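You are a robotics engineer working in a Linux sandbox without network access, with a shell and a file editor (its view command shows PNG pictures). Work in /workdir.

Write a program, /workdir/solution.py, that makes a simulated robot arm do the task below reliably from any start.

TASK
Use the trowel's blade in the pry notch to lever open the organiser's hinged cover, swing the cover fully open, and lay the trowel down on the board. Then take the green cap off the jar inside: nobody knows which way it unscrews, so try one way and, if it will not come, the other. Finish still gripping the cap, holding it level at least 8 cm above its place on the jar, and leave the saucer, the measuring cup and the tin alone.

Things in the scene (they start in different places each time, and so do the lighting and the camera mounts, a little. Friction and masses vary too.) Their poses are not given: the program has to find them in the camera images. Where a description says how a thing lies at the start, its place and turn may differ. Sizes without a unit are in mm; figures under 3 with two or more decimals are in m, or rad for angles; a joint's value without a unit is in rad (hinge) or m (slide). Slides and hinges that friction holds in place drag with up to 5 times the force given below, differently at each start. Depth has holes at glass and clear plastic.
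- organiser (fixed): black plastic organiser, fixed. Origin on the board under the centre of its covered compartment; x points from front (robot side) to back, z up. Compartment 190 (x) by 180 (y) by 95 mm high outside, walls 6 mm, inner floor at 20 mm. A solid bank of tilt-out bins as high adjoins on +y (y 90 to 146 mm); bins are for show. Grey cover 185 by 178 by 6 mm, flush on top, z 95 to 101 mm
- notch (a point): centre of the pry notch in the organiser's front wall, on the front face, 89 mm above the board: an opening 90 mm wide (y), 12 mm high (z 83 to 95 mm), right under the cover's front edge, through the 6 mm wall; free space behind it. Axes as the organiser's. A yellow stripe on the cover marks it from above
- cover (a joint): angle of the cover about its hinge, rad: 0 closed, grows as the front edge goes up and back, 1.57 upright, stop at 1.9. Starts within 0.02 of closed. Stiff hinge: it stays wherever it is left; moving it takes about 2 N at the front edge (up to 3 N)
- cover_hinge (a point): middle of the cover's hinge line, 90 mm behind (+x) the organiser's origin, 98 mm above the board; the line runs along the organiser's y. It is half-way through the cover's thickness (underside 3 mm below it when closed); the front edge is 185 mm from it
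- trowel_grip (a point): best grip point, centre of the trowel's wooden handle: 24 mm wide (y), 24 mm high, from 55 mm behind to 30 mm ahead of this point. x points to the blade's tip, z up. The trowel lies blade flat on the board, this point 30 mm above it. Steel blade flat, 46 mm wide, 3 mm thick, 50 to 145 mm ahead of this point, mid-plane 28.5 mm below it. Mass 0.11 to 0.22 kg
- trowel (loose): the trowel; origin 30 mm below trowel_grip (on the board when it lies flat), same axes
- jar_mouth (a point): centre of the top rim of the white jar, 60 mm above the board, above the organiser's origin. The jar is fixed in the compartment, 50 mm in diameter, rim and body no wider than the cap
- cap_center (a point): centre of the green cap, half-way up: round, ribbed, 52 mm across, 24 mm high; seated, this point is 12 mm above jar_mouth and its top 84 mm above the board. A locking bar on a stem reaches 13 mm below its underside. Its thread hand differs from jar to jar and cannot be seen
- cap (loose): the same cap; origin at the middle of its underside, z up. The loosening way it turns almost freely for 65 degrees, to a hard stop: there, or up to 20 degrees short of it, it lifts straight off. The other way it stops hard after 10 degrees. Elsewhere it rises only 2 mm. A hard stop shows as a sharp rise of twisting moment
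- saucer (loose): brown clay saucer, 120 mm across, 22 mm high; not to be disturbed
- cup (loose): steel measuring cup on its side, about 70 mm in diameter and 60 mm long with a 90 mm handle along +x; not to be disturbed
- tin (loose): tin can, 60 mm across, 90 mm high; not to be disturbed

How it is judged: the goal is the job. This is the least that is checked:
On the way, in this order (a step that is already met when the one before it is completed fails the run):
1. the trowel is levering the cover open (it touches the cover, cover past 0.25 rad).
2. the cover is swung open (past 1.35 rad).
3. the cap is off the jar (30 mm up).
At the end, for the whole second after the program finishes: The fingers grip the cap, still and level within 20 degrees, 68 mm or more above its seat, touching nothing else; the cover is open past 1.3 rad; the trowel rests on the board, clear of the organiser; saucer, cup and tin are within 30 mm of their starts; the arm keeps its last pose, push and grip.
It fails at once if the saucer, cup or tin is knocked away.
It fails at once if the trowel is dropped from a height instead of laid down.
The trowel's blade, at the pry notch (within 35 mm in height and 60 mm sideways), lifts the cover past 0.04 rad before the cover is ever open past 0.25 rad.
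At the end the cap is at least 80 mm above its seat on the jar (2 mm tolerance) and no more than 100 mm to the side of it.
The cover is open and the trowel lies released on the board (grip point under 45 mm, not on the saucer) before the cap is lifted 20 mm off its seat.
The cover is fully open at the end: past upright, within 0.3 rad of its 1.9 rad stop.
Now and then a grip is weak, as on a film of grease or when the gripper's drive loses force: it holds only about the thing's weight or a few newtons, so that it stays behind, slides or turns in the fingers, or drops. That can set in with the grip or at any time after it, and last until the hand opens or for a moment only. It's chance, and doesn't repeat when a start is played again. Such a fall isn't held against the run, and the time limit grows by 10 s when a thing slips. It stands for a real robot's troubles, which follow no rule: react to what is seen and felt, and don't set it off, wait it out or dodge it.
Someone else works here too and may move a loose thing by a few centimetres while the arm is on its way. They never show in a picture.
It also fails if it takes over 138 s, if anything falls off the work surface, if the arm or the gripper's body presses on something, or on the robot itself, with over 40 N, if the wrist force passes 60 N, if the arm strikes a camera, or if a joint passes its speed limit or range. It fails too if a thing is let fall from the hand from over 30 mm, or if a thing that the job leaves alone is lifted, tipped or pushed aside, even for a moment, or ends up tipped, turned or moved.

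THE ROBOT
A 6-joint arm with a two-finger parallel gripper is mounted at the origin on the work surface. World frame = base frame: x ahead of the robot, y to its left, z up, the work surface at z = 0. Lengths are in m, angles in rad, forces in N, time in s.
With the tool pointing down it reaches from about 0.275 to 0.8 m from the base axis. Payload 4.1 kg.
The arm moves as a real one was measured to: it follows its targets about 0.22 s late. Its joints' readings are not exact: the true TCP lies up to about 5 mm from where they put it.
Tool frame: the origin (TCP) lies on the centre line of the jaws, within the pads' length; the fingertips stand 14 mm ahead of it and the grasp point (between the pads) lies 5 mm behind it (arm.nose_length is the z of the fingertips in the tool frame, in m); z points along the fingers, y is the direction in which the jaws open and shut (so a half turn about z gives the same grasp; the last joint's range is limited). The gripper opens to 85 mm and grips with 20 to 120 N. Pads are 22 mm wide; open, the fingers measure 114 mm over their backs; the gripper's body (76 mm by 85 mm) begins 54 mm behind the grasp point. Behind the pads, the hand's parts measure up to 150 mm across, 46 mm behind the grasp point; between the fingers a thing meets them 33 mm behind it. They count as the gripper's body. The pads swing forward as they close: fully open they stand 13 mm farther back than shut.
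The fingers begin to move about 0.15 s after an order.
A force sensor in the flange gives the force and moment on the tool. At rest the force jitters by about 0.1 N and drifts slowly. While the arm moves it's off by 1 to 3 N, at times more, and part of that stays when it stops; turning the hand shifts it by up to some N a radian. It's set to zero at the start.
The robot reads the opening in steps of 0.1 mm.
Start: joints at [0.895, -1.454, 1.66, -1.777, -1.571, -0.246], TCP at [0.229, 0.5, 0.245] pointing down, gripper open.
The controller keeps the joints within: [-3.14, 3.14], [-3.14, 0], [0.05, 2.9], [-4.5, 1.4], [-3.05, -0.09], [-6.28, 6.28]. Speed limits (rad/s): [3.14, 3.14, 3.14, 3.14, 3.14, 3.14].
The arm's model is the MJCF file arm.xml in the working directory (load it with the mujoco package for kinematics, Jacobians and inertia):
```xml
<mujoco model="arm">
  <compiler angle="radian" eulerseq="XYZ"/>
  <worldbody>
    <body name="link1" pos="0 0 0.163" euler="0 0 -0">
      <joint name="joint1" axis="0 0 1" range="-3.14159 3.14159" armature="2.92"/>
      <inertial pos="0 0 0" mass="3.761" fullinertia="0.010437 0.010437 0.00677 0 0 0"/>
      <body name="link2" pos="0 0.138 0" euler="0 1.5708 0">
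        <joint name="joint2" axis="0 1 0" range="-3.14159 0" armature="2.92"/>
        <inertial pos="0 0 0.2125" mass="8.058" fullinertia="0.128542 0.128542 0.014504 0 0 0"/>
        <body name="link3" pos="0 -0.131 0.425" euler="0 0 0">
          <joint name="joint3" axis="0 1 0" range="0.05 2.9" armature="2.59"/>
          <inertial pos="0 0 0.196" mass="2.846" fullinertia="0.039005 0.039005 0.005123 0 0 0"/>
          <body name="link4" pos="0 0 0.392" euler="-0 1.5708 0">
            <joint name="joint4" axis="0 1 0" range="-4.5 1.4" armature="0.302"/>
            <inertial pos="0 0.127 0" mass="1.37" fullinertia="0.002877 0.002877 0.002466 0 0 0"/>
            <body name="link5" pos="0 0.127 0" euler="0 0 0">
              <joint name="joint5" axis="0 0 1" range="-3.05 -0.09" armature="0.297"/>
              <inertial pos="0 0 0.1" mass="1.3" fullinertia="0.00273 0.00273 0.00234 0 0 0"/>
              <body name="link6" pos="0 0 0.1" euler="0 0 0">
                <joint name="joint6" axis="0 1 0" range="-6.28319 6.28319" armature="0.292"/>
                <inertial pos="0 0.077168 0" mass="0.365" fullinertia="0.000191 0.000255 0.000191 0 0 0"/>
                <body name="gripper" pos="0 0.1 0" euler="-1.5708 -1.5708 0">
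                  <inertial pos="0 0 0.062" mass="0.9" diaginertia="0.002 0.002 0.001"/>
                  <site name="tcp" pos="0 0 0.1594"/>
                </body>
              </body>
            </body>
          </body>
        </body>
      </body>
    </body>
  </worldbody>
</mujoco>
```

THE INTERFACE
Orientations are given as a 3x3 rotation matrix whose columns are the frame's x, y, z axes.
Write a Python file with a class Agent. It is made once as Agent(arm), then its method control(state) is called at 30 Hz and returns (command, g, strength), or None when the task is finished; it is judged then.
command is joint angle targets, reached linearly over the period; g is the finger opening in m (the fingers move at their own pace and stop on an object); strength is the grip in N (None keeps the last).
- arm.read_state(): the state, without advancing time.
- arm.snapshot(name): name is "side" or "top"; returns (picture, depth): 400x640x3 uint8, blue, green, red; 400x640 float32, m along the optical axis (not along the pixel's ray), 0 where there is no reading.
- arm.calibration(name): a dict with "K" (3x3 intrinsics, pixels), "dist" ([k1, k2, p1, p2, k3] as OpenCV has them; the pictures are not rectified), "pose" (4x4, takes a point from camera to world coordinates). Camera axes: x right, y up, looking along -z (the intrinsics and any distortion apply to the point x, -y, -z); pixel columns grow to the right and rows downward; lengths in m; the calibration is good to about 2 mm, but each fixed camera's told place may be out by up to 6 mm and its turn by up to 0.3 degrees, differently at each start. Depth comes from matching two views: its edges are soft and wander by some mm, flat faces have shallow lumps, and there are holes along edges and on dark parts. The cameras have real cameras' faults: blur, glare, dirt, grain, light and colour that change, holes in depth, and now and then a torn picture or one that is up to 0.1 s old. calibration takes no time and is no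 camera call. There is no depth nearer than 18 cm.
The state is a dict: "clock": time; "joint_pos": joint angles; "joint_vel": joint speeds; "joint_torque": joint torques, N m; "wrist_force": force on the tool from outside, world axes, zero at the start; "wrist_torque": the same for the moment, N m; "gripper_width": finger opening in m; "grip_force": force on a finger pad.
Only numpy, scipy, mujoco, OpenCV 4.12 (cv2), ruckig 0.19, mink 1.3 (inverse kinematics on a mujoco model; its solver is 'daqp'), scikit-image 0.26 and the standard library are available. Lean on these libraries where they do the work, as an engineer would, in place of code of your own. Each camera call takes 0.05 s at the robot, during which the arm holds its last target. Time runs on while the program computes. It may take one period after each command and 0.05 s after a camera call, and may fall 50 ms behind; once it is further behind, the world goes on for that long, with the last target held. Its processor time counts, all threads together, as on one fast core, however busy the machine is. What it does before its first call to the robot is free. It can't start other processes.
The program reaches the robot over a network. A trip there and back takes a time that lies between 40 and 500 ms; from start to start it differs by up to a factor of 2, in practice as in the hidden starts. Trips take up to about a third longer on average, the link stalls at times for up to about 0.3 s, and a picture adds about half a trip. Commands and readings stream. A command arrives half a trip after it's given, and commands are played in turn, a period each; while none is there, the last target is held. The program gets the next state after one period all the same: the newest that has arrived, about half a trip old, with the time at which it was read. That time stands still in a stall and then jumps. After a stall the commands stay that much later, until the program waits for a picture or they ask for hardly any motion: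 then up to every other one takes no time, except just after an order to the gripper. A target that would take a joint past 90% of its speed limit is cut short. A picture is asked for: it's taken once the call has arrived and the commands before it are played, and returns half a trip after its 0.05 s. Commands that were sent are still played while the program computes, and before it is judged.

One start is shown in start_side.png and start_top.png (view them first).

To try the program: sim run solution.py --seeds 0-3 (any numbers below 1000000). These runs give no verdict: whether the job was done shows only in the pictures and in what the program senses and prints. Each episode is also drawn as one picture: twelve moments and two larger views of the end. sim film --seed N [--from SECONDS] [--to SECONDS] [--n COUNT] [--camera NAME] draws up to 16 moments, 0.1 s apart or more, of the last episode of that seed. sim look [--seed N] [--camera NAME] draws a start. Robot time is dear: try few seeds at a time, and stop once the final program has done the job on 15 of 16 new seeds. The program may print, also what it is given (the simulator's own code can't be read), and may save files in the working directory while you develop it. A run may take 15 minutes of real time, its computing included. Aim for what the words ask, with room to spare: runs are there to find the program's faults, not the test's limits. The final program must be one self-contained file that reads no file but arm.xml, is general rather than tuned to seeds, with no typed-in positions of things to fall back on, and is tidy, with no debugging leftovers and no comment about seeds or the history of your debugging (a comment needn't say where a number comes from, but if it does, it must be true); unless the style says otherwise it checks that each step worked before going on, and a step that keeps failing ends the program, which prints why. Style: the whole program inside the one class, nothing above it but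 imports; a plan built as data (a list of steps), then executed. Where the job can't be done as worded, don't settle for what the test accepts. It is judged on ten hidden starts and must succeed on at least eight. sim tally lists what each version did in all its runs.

```bash
cd /workdir; ls -la; cat arm.xml | head -5; sim --help; nproc
```

View /workdir/start_side.png

View /workdir/start_top.png

```text
total 616
drwxr-xr-x  3 agent agent   4096 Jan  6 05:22 .
drwxr-xr-x 23 root  root    4096 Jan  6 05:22 ..
-rw-r--r--  1 agent agent   1908 Jan  1  1970 arm.xml
drwxr-xr-x  2 agent agent   4096 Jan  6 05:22 pics
-rw-r--r--  1 agent agent 305402 Jan  1  1970 start_side.png
-rw-r--r--  1 agent agent 304621 Jan  1  1970 start_top.png
<mujoco model="arm">
  <compiler angle="radian" eulerseq="XYZ"/>
  <worldbody>
    <body name="link1" pos="0 0 0.163" euler="0 0 -0">
      <joint name="joint1" axis="0 0 1" range="-3.14159 3.14159" armature="2.92"/>
usage: sim [-h] {run,look,film,tally} ...

positional arguments:
  {run,look,film,tally}

options:
  -h, --help            show this help message and exit
4
```

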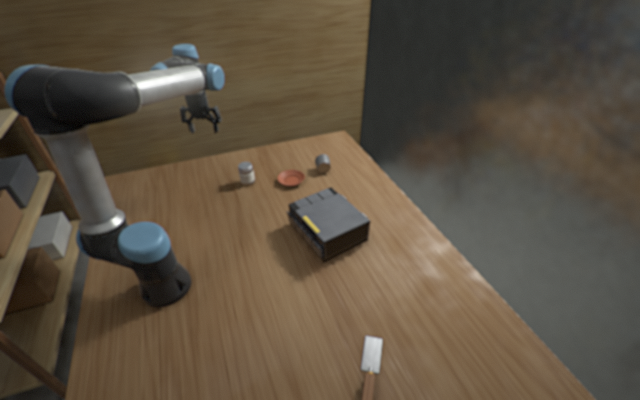

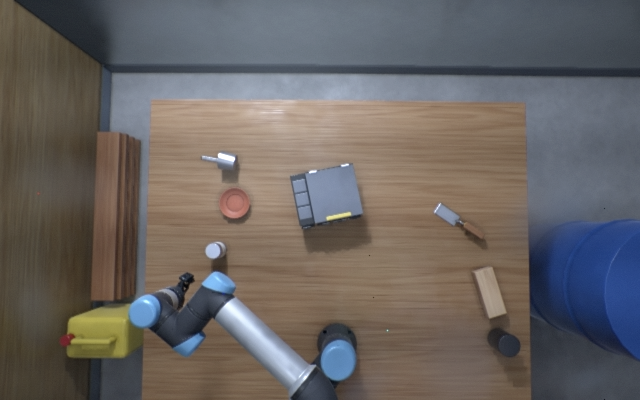

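```bash
cd /workdir; for c in run look film tally; do sim $c --help; done; ls pics; sim tally; python -c "import matplotlib; print(matplotlib.__version__)"; python --version
```

```text
usage: sim run [-h] [--seeds SEEDS] [--film] program

positional arguments:
  program

options:
  -h, --help     show this help message and exit
  --seeds SEEDS
  --film
usage: sim look [-h] [--seed SEED] [--camera CAMERA]

options:
  -h, --help       show this help message and exit
  --seed SEED
  --camera CAMERA
usage: sim film [-h] [--seed SEED] [--from START] [--to STOP] [--n N]
                [--camera CAMERA]

options:
  -h, --help       show this help message and exit
  --seed SEED
  --from START
  --to STOP
  --n N
  --camera CAMERA
usage: sim tally [-h] [program]

positional arguments:
  program

options:
  -h, --help  show this help message and exit
no runs yet
Python 3.13.15
Traceback (most recent call last):
  File "<string>", line 1, in <module>
    import matplotlib; print(matplotlib.__version__)
    ^^^^^^^^^^^^^^^^^
ModuleNotFoundError: No module named 'matplotlib'
```

```bash
cd /workdir; mkdir -p data dev; cat > dev/collect.py <<'E'
import numpy as np, pickle, os, time
class Agent:
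    def __init__(s, arm):
        s.arm=arm
    def control(s, st):
        a=s.arm
        d={'state':st,'cal':{n:a.calibration(n) for n in('top','side')},'top':[],'side':[]}
        for i in range(4):
            for n in('top','side'):
                d[n].append(a.snapshot(n)); print(n,a.read_state()['clock'])
        print(st, a.nose_length, [x for x in dir(a) if x[0]!='_'])
        print(d['cal'])
        pickle.dump(d,open('/workdir/data/s_%d.pkl'%int(time.time()*1000),'wb'))
        return None
E
sim run dev/collect.py --seeds 0-0; ls data pics
```

```text
seed 0: ran (7.06 s)
  peaks (forces smoothed over 0.04 s; joint_speed as a share of its limit): {'wrist_N': 0.02, 'joint_speed': 0.0}
  printed:
    top 0.5
    side 1.2333
    top 1.9333
    side 2.6333
    top 3.3667
    side 4.0917
    top 4.8083
    side 5.525
    {'clock': 0.0, 'joint_pos': array([ 0.8949  , -1.4535  ,  1.660008, -1.777296, -1.5708  , -0.246108]), 'joint_vel': array([ 1.94937037e-04, -2.23502173e-04, -6.03566796e-04, -1.65390734e-04,
           -5.03217372e-04,  3.73874833e-05]), 'joint_torque': array([ 8.44293472e-03, -2.75979116e+01, -2.27050895e+01, -2.53116722e+00,
           -3.18129837e-03,  4.21260283e-03]), 'wrist_force': array([0., 0., 0.]), 'wrist_torque': array([-7.14045370e-05, -1.00468465e-03,  6.07744192e-04]), 'grip_force': 0.0, 'gripper_width': 0.08535} 0.014 ['IKError', 'calibration', 'nose_length', 'read_state', 'snapshot']
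    {'top': {'K': array([[392.13,   0.  , 325.23],
           [  0.  , 391.63, 207.35],
           [  0.  ,   0.  ,   1.  ]]), 'dist': array([-0.04974,  0.06047,  0.00043,  0.00074, -0.02034]), 'pose': array([[ 1.11162059e-02,  9.97705203e-01, -6.67889039e-02,
             4.38154619e-01],
           [-9.99938071e-01,  1.10558084e-02, -1.27386268e-03,
             2.70407470e-02],
           [-5.32534094e-04,  6.67989283e-02,  9.97766315e-01,
             1.50504978e+00],
           [ 0.00000000e+00,  0.00000000e+00,  0.00000000e+00,
             1.00000000e+00]])}, 'side': {'K': array([[334.85714286,   0.        , 323.5       ],
           [  0.        , 334.85714286, 208.64285714],
           [  0.        ,   0.        ,   1.        ]]), 'dist': array([-0.0303,  0.    ,  0.    ,  0.    ,  0.    ]), 'pose': array([[ 0.92198809,  0.26916127, -0.27837058,  0.20714614],
           [-0.38704697,  0.61922453, -0.68319516, -0.77625773],
           [-0.01151579,  0.73764029,  0.67509569,  0.87597073],
           [ 0.        ,  0.        ,  0.        ,  1.        ]])}}
1 run
data:
s_1799212979319.pkl

pics:
```

```bash
cd /workdir; mv data/s_*.pkl data/a0.pkl; sed -i 's/range(4)/range(3)/; s/; print(n,a.read_state()\[.clock.\])//; /print(d/d; /print(st/d' dev/collect.py; for i in 1 2 3 4 5 6 7 8 9 10 11; do sim run dev/collect.py --seeds $i | head -1; mv data/s_*.pkl data/a$i.pkl; done; ls pics
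cat > dev/view.py <<'E'
import pickle,cv2,numpy as np
for n in('top','side'):
    ims=[pickle.load(open(f'data/a{i}.pkl','rb'))[n][0][0] for i in range(12)]
    cv2.imwrite(f'pics/all_{n}.png',np.vstack([np.hstack(ims[i:i+3]) for i in range(0,12,3)]))
E
python dev/view.py
```

View /workdir/pics/all_top.png

View /workdir/pics/all_side.png

```text
seed 1: ran (4.03 s)
seed 2: ran (3.73 s)
seed 3: ran (5.02 s)
seed 4: ran (4.19 s)
seed 5: ran (4.51 s)
seed 6: ran (4.17 s)
seed 7: ran (3.82 s)
seed 8: ran (4.54 s)
seed 9: ran (4.09 s)
seed 10: ran (4.47 s)
seed 11: ran (4.98 s)
```

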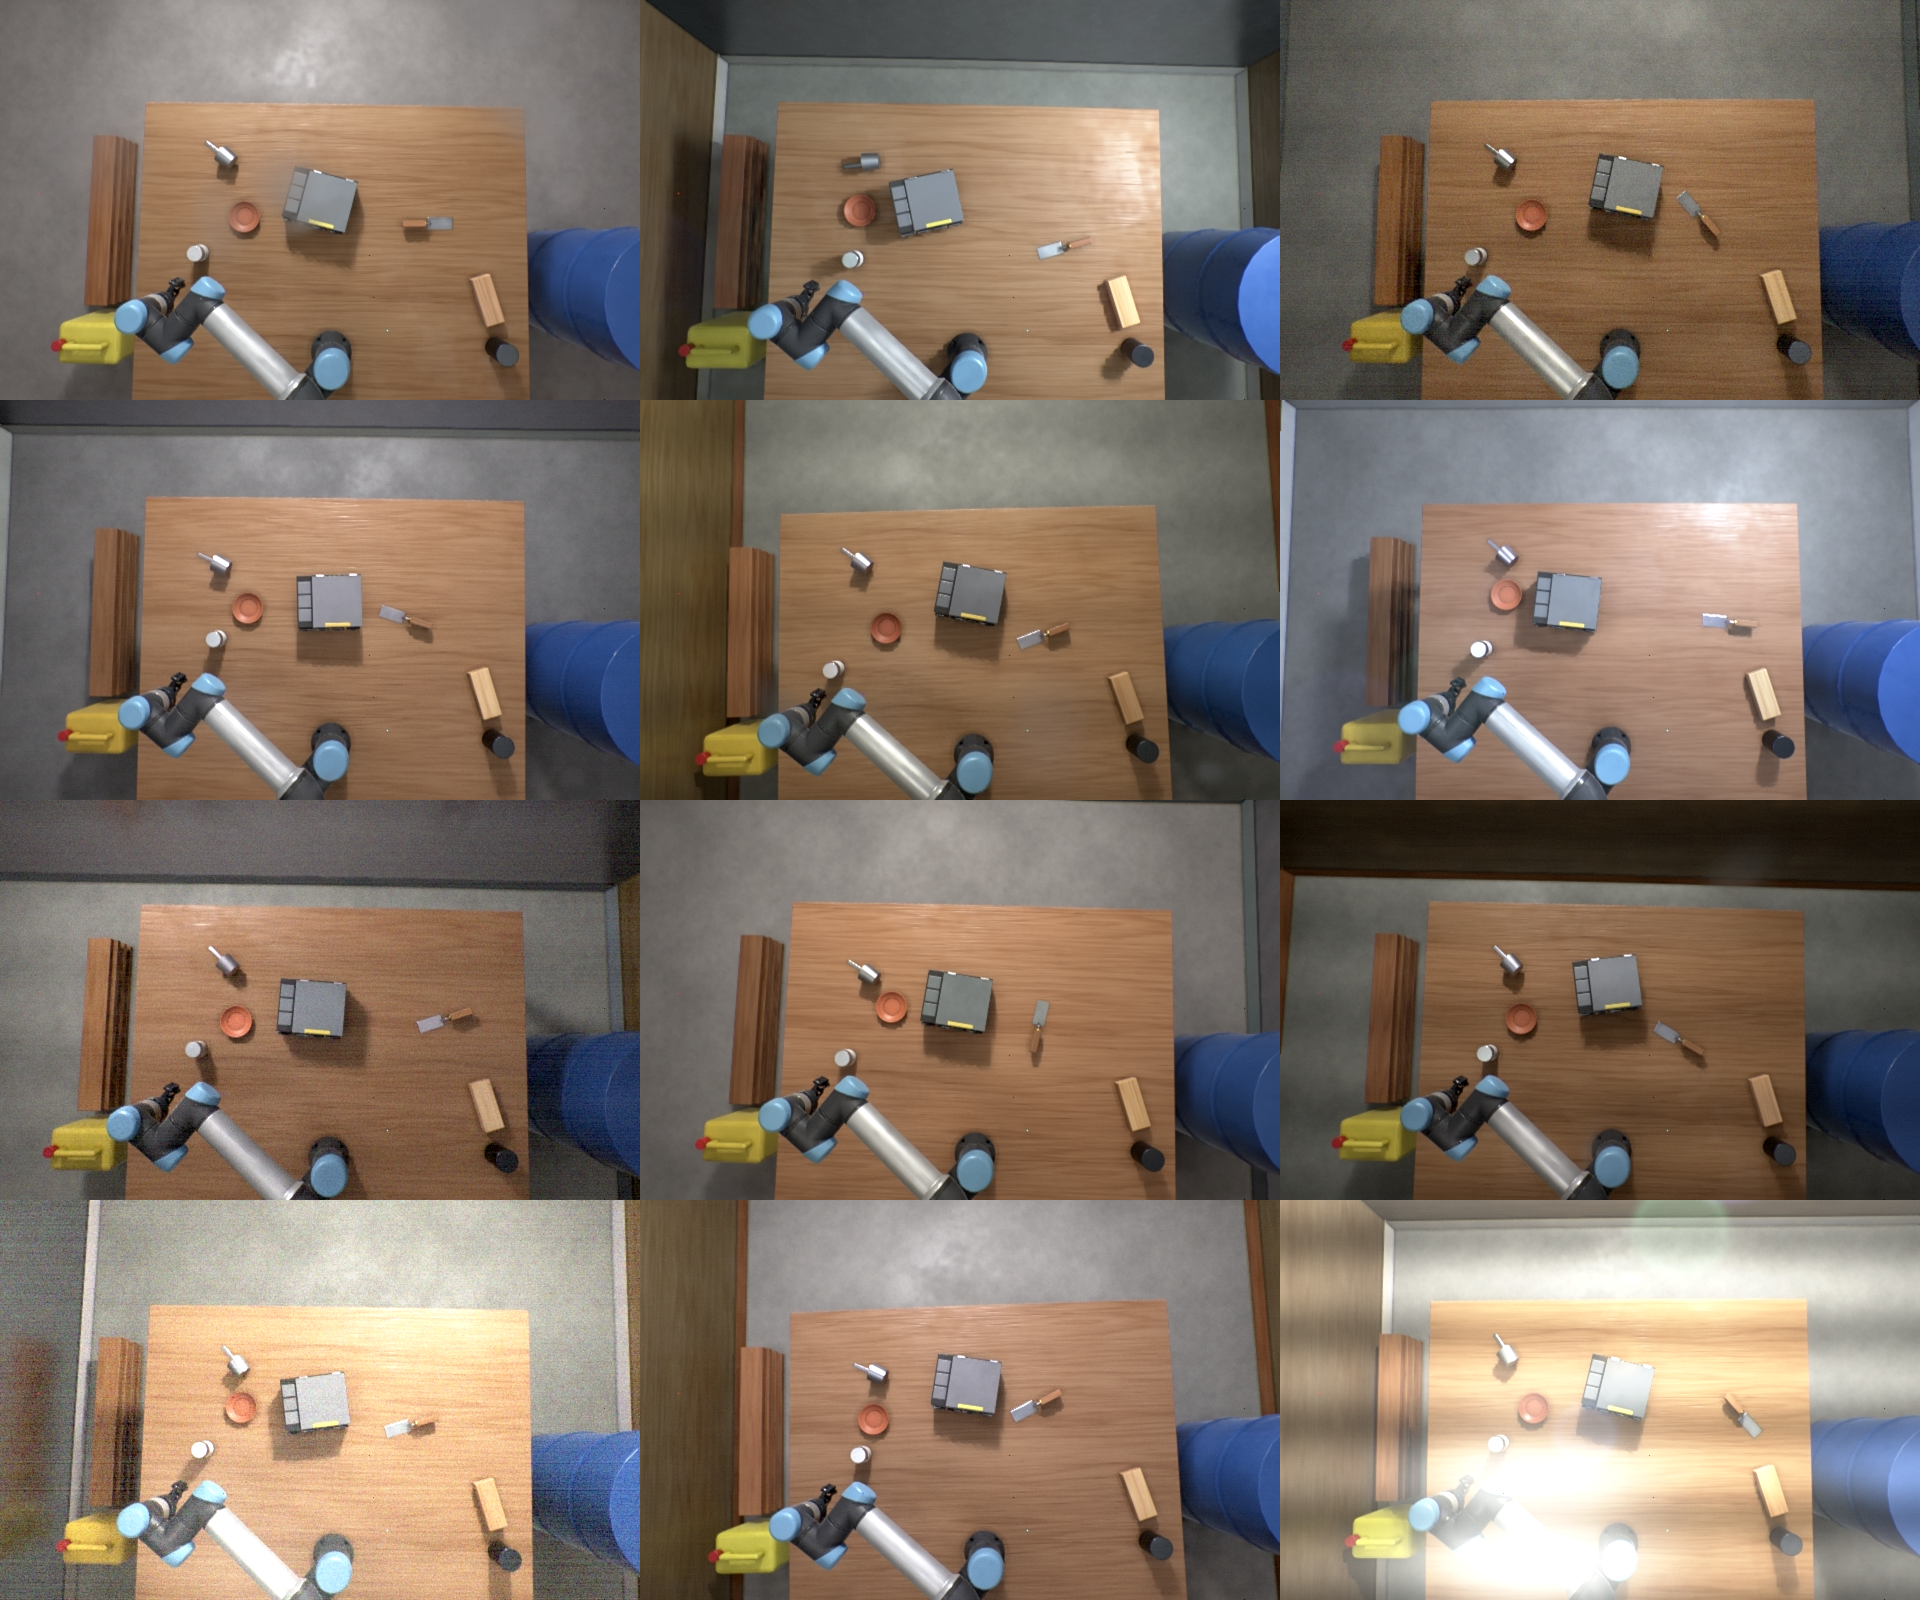

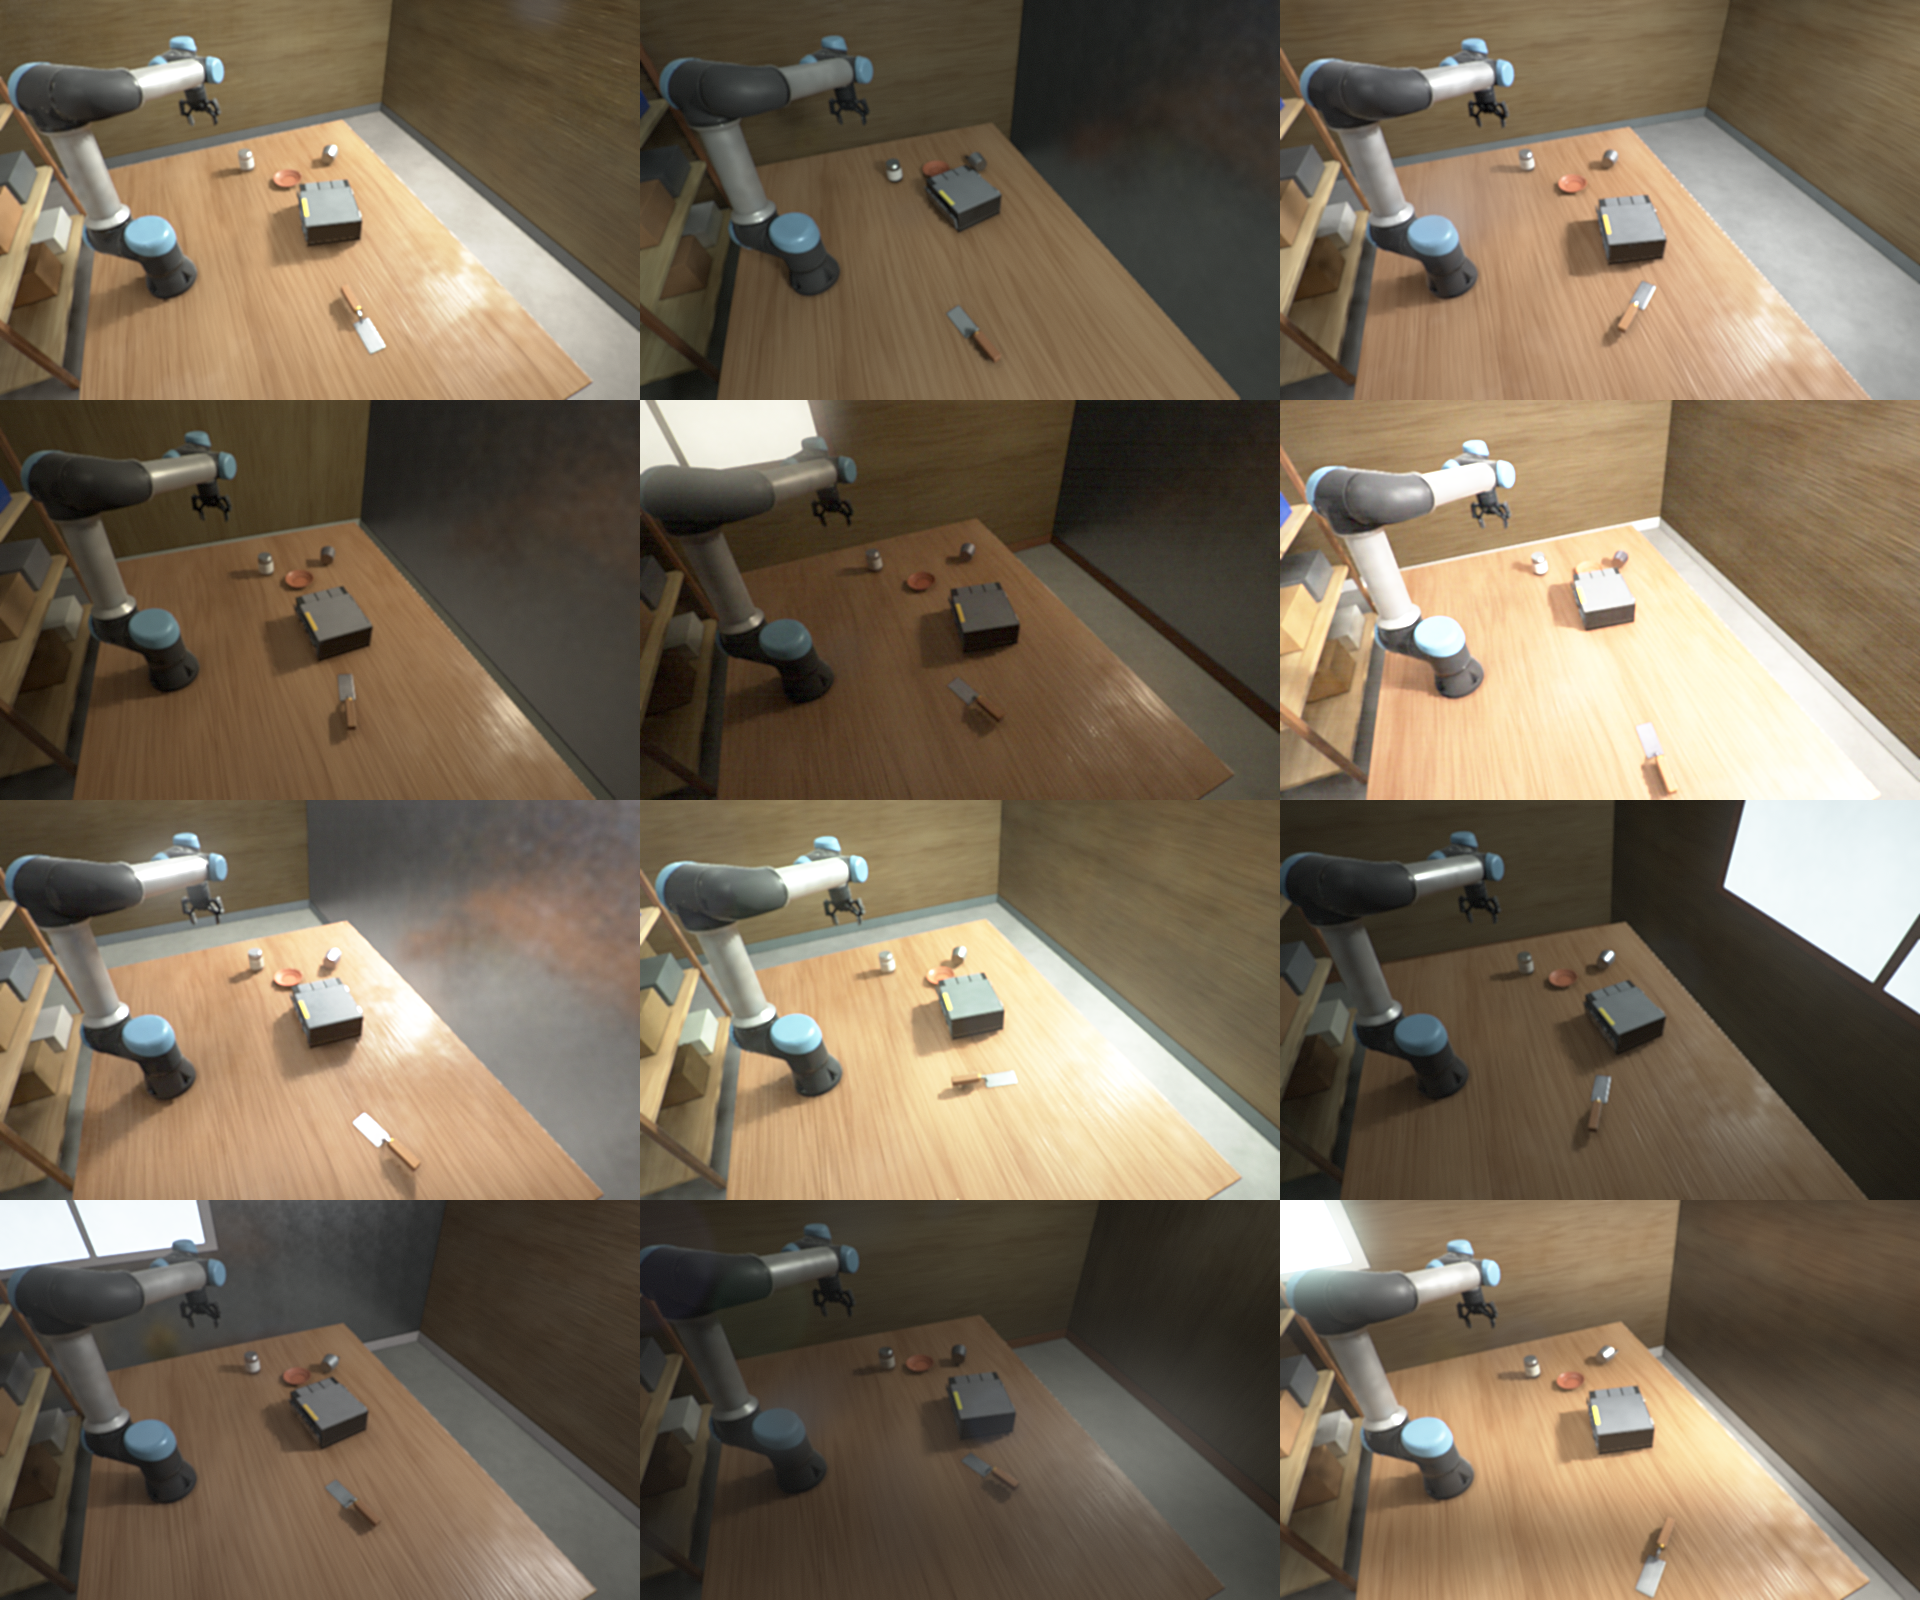

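```bash
cd /workdir; cat > dev/util.py <<'E'
import pickle,cv2,numpy as np
def load(i): return pickle.load(open(f'/workdir/data/a{i}.pkl','rb'))
def proj(c,P):
    P=np.asarray(P,float);sh=P.shape[:-1]
    q=(P.reshape(-1,3)-c['pose'][:3,3])@c['pose'][:3,:3]*[1,-1,-1]
    x,y=q[:,0]/q[:,2],q[:,1]/q[:,2];r=x*x+y*y;k1,k2,p1,p2,k3=c['dist']
    f=1+r*(k1+r*(k2+r*k3))
    u=x*f+2*p1*x*y+p2*(r+2*x*x);v=y*f+p1*(r+2*y*y)+2*p2*x*y
    K=c['K'];return np.stack([K[0,0]*u+K[0,2],K[1,1]*v+K[1,2]],-1).reshape(*sh,2)
def cloud(c,d):
    v,u=np.mgrid[:400,:640]
    n=cv2.undistortPoints(np.stack([u,v],-1).reshape(-1,1,2).astype(float),c['K'],c['dist']).reshape(400,640,2)
    r=np.dstack([n[...,0],-n[...,1],-np.ones((400,640))])
    P=(r*d[...,None])@c['pose'][:3,:3].T+c['pose'][:3,3]
    P[d==0]=np.nan
    return P
E
cat > dev/view2.py <<'E'
from util import *
rows=[]
for i in (0,2,9,11):
    D=load(i);row=[]
    for n,sl in(('top',np.s_[140:270,270:500]),('side',np.s_[165:395,240:470])):
        im,d=D[n][0];P=cloud(D['cal'][n],d)
        z=P[...,2];col=cv2.applyColorMap(np.clip((np.nan_to_num(z)+.02)/.14*255,0,255).astype(np.uint8),cv2.COLORMAP_TURBO);col[d==0]=0
        m=(abs(z)<.02)&(P[...,0]>.1)&(P[...,0]<.8)&(abs(P[...,1])<.6)
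        A=np.c_[P[m][:,:2],np.ones(m.sum())];co=np.linalg.lstsq(A,z[m],rcond=None)[0]
        print(i,n,co.round(4),np.std(A@co-z[m]).round(4),np.nanstd((D[n][1][1]-d)[m&(D[n][1][1]>0)]))
        for a in(im,col):
            a=a[sl];s=390/a.shape[0] if n=='side' else 2.6
            a=cv2.resize(a,None,fx=s,fy=s,interpolation=cv2.INTER_NEAREST);row.append(np.pad(a,((0,390-a.shape[0]),(0,0),(0,0))))
    rows.append(np.hstack(row))
cv2.imwrite('/workdir/pics/v.png',np.vstack(rows))
E
python dev/view2.py
```

View /workdir/pics/v.png

```text
0 top [-0.0027  0.0009  0.004 ] 0.0045 0.005237332
0 side [-0.0036  0.0024 -0.0048] 0.0035 0.004433115
2 top [0.001  0.0009 0.0069] 0.0041 0.0050574685
2 side [ 0.0059  0.0027 -0.0015] 0.0031 0.004376154
9 top [ 0.0007 -0.0005 -0.0069] 0.005 0.0054134075
9 side [-0.0014  0.0049 -0.0026] 0.0033 0.0042698043
11 top [-0.0038  0.0008  0.0052] 0.0045 0.005253847
11 side [0.0029 0.0011 0.0061] 0.0029 0.004288196
```

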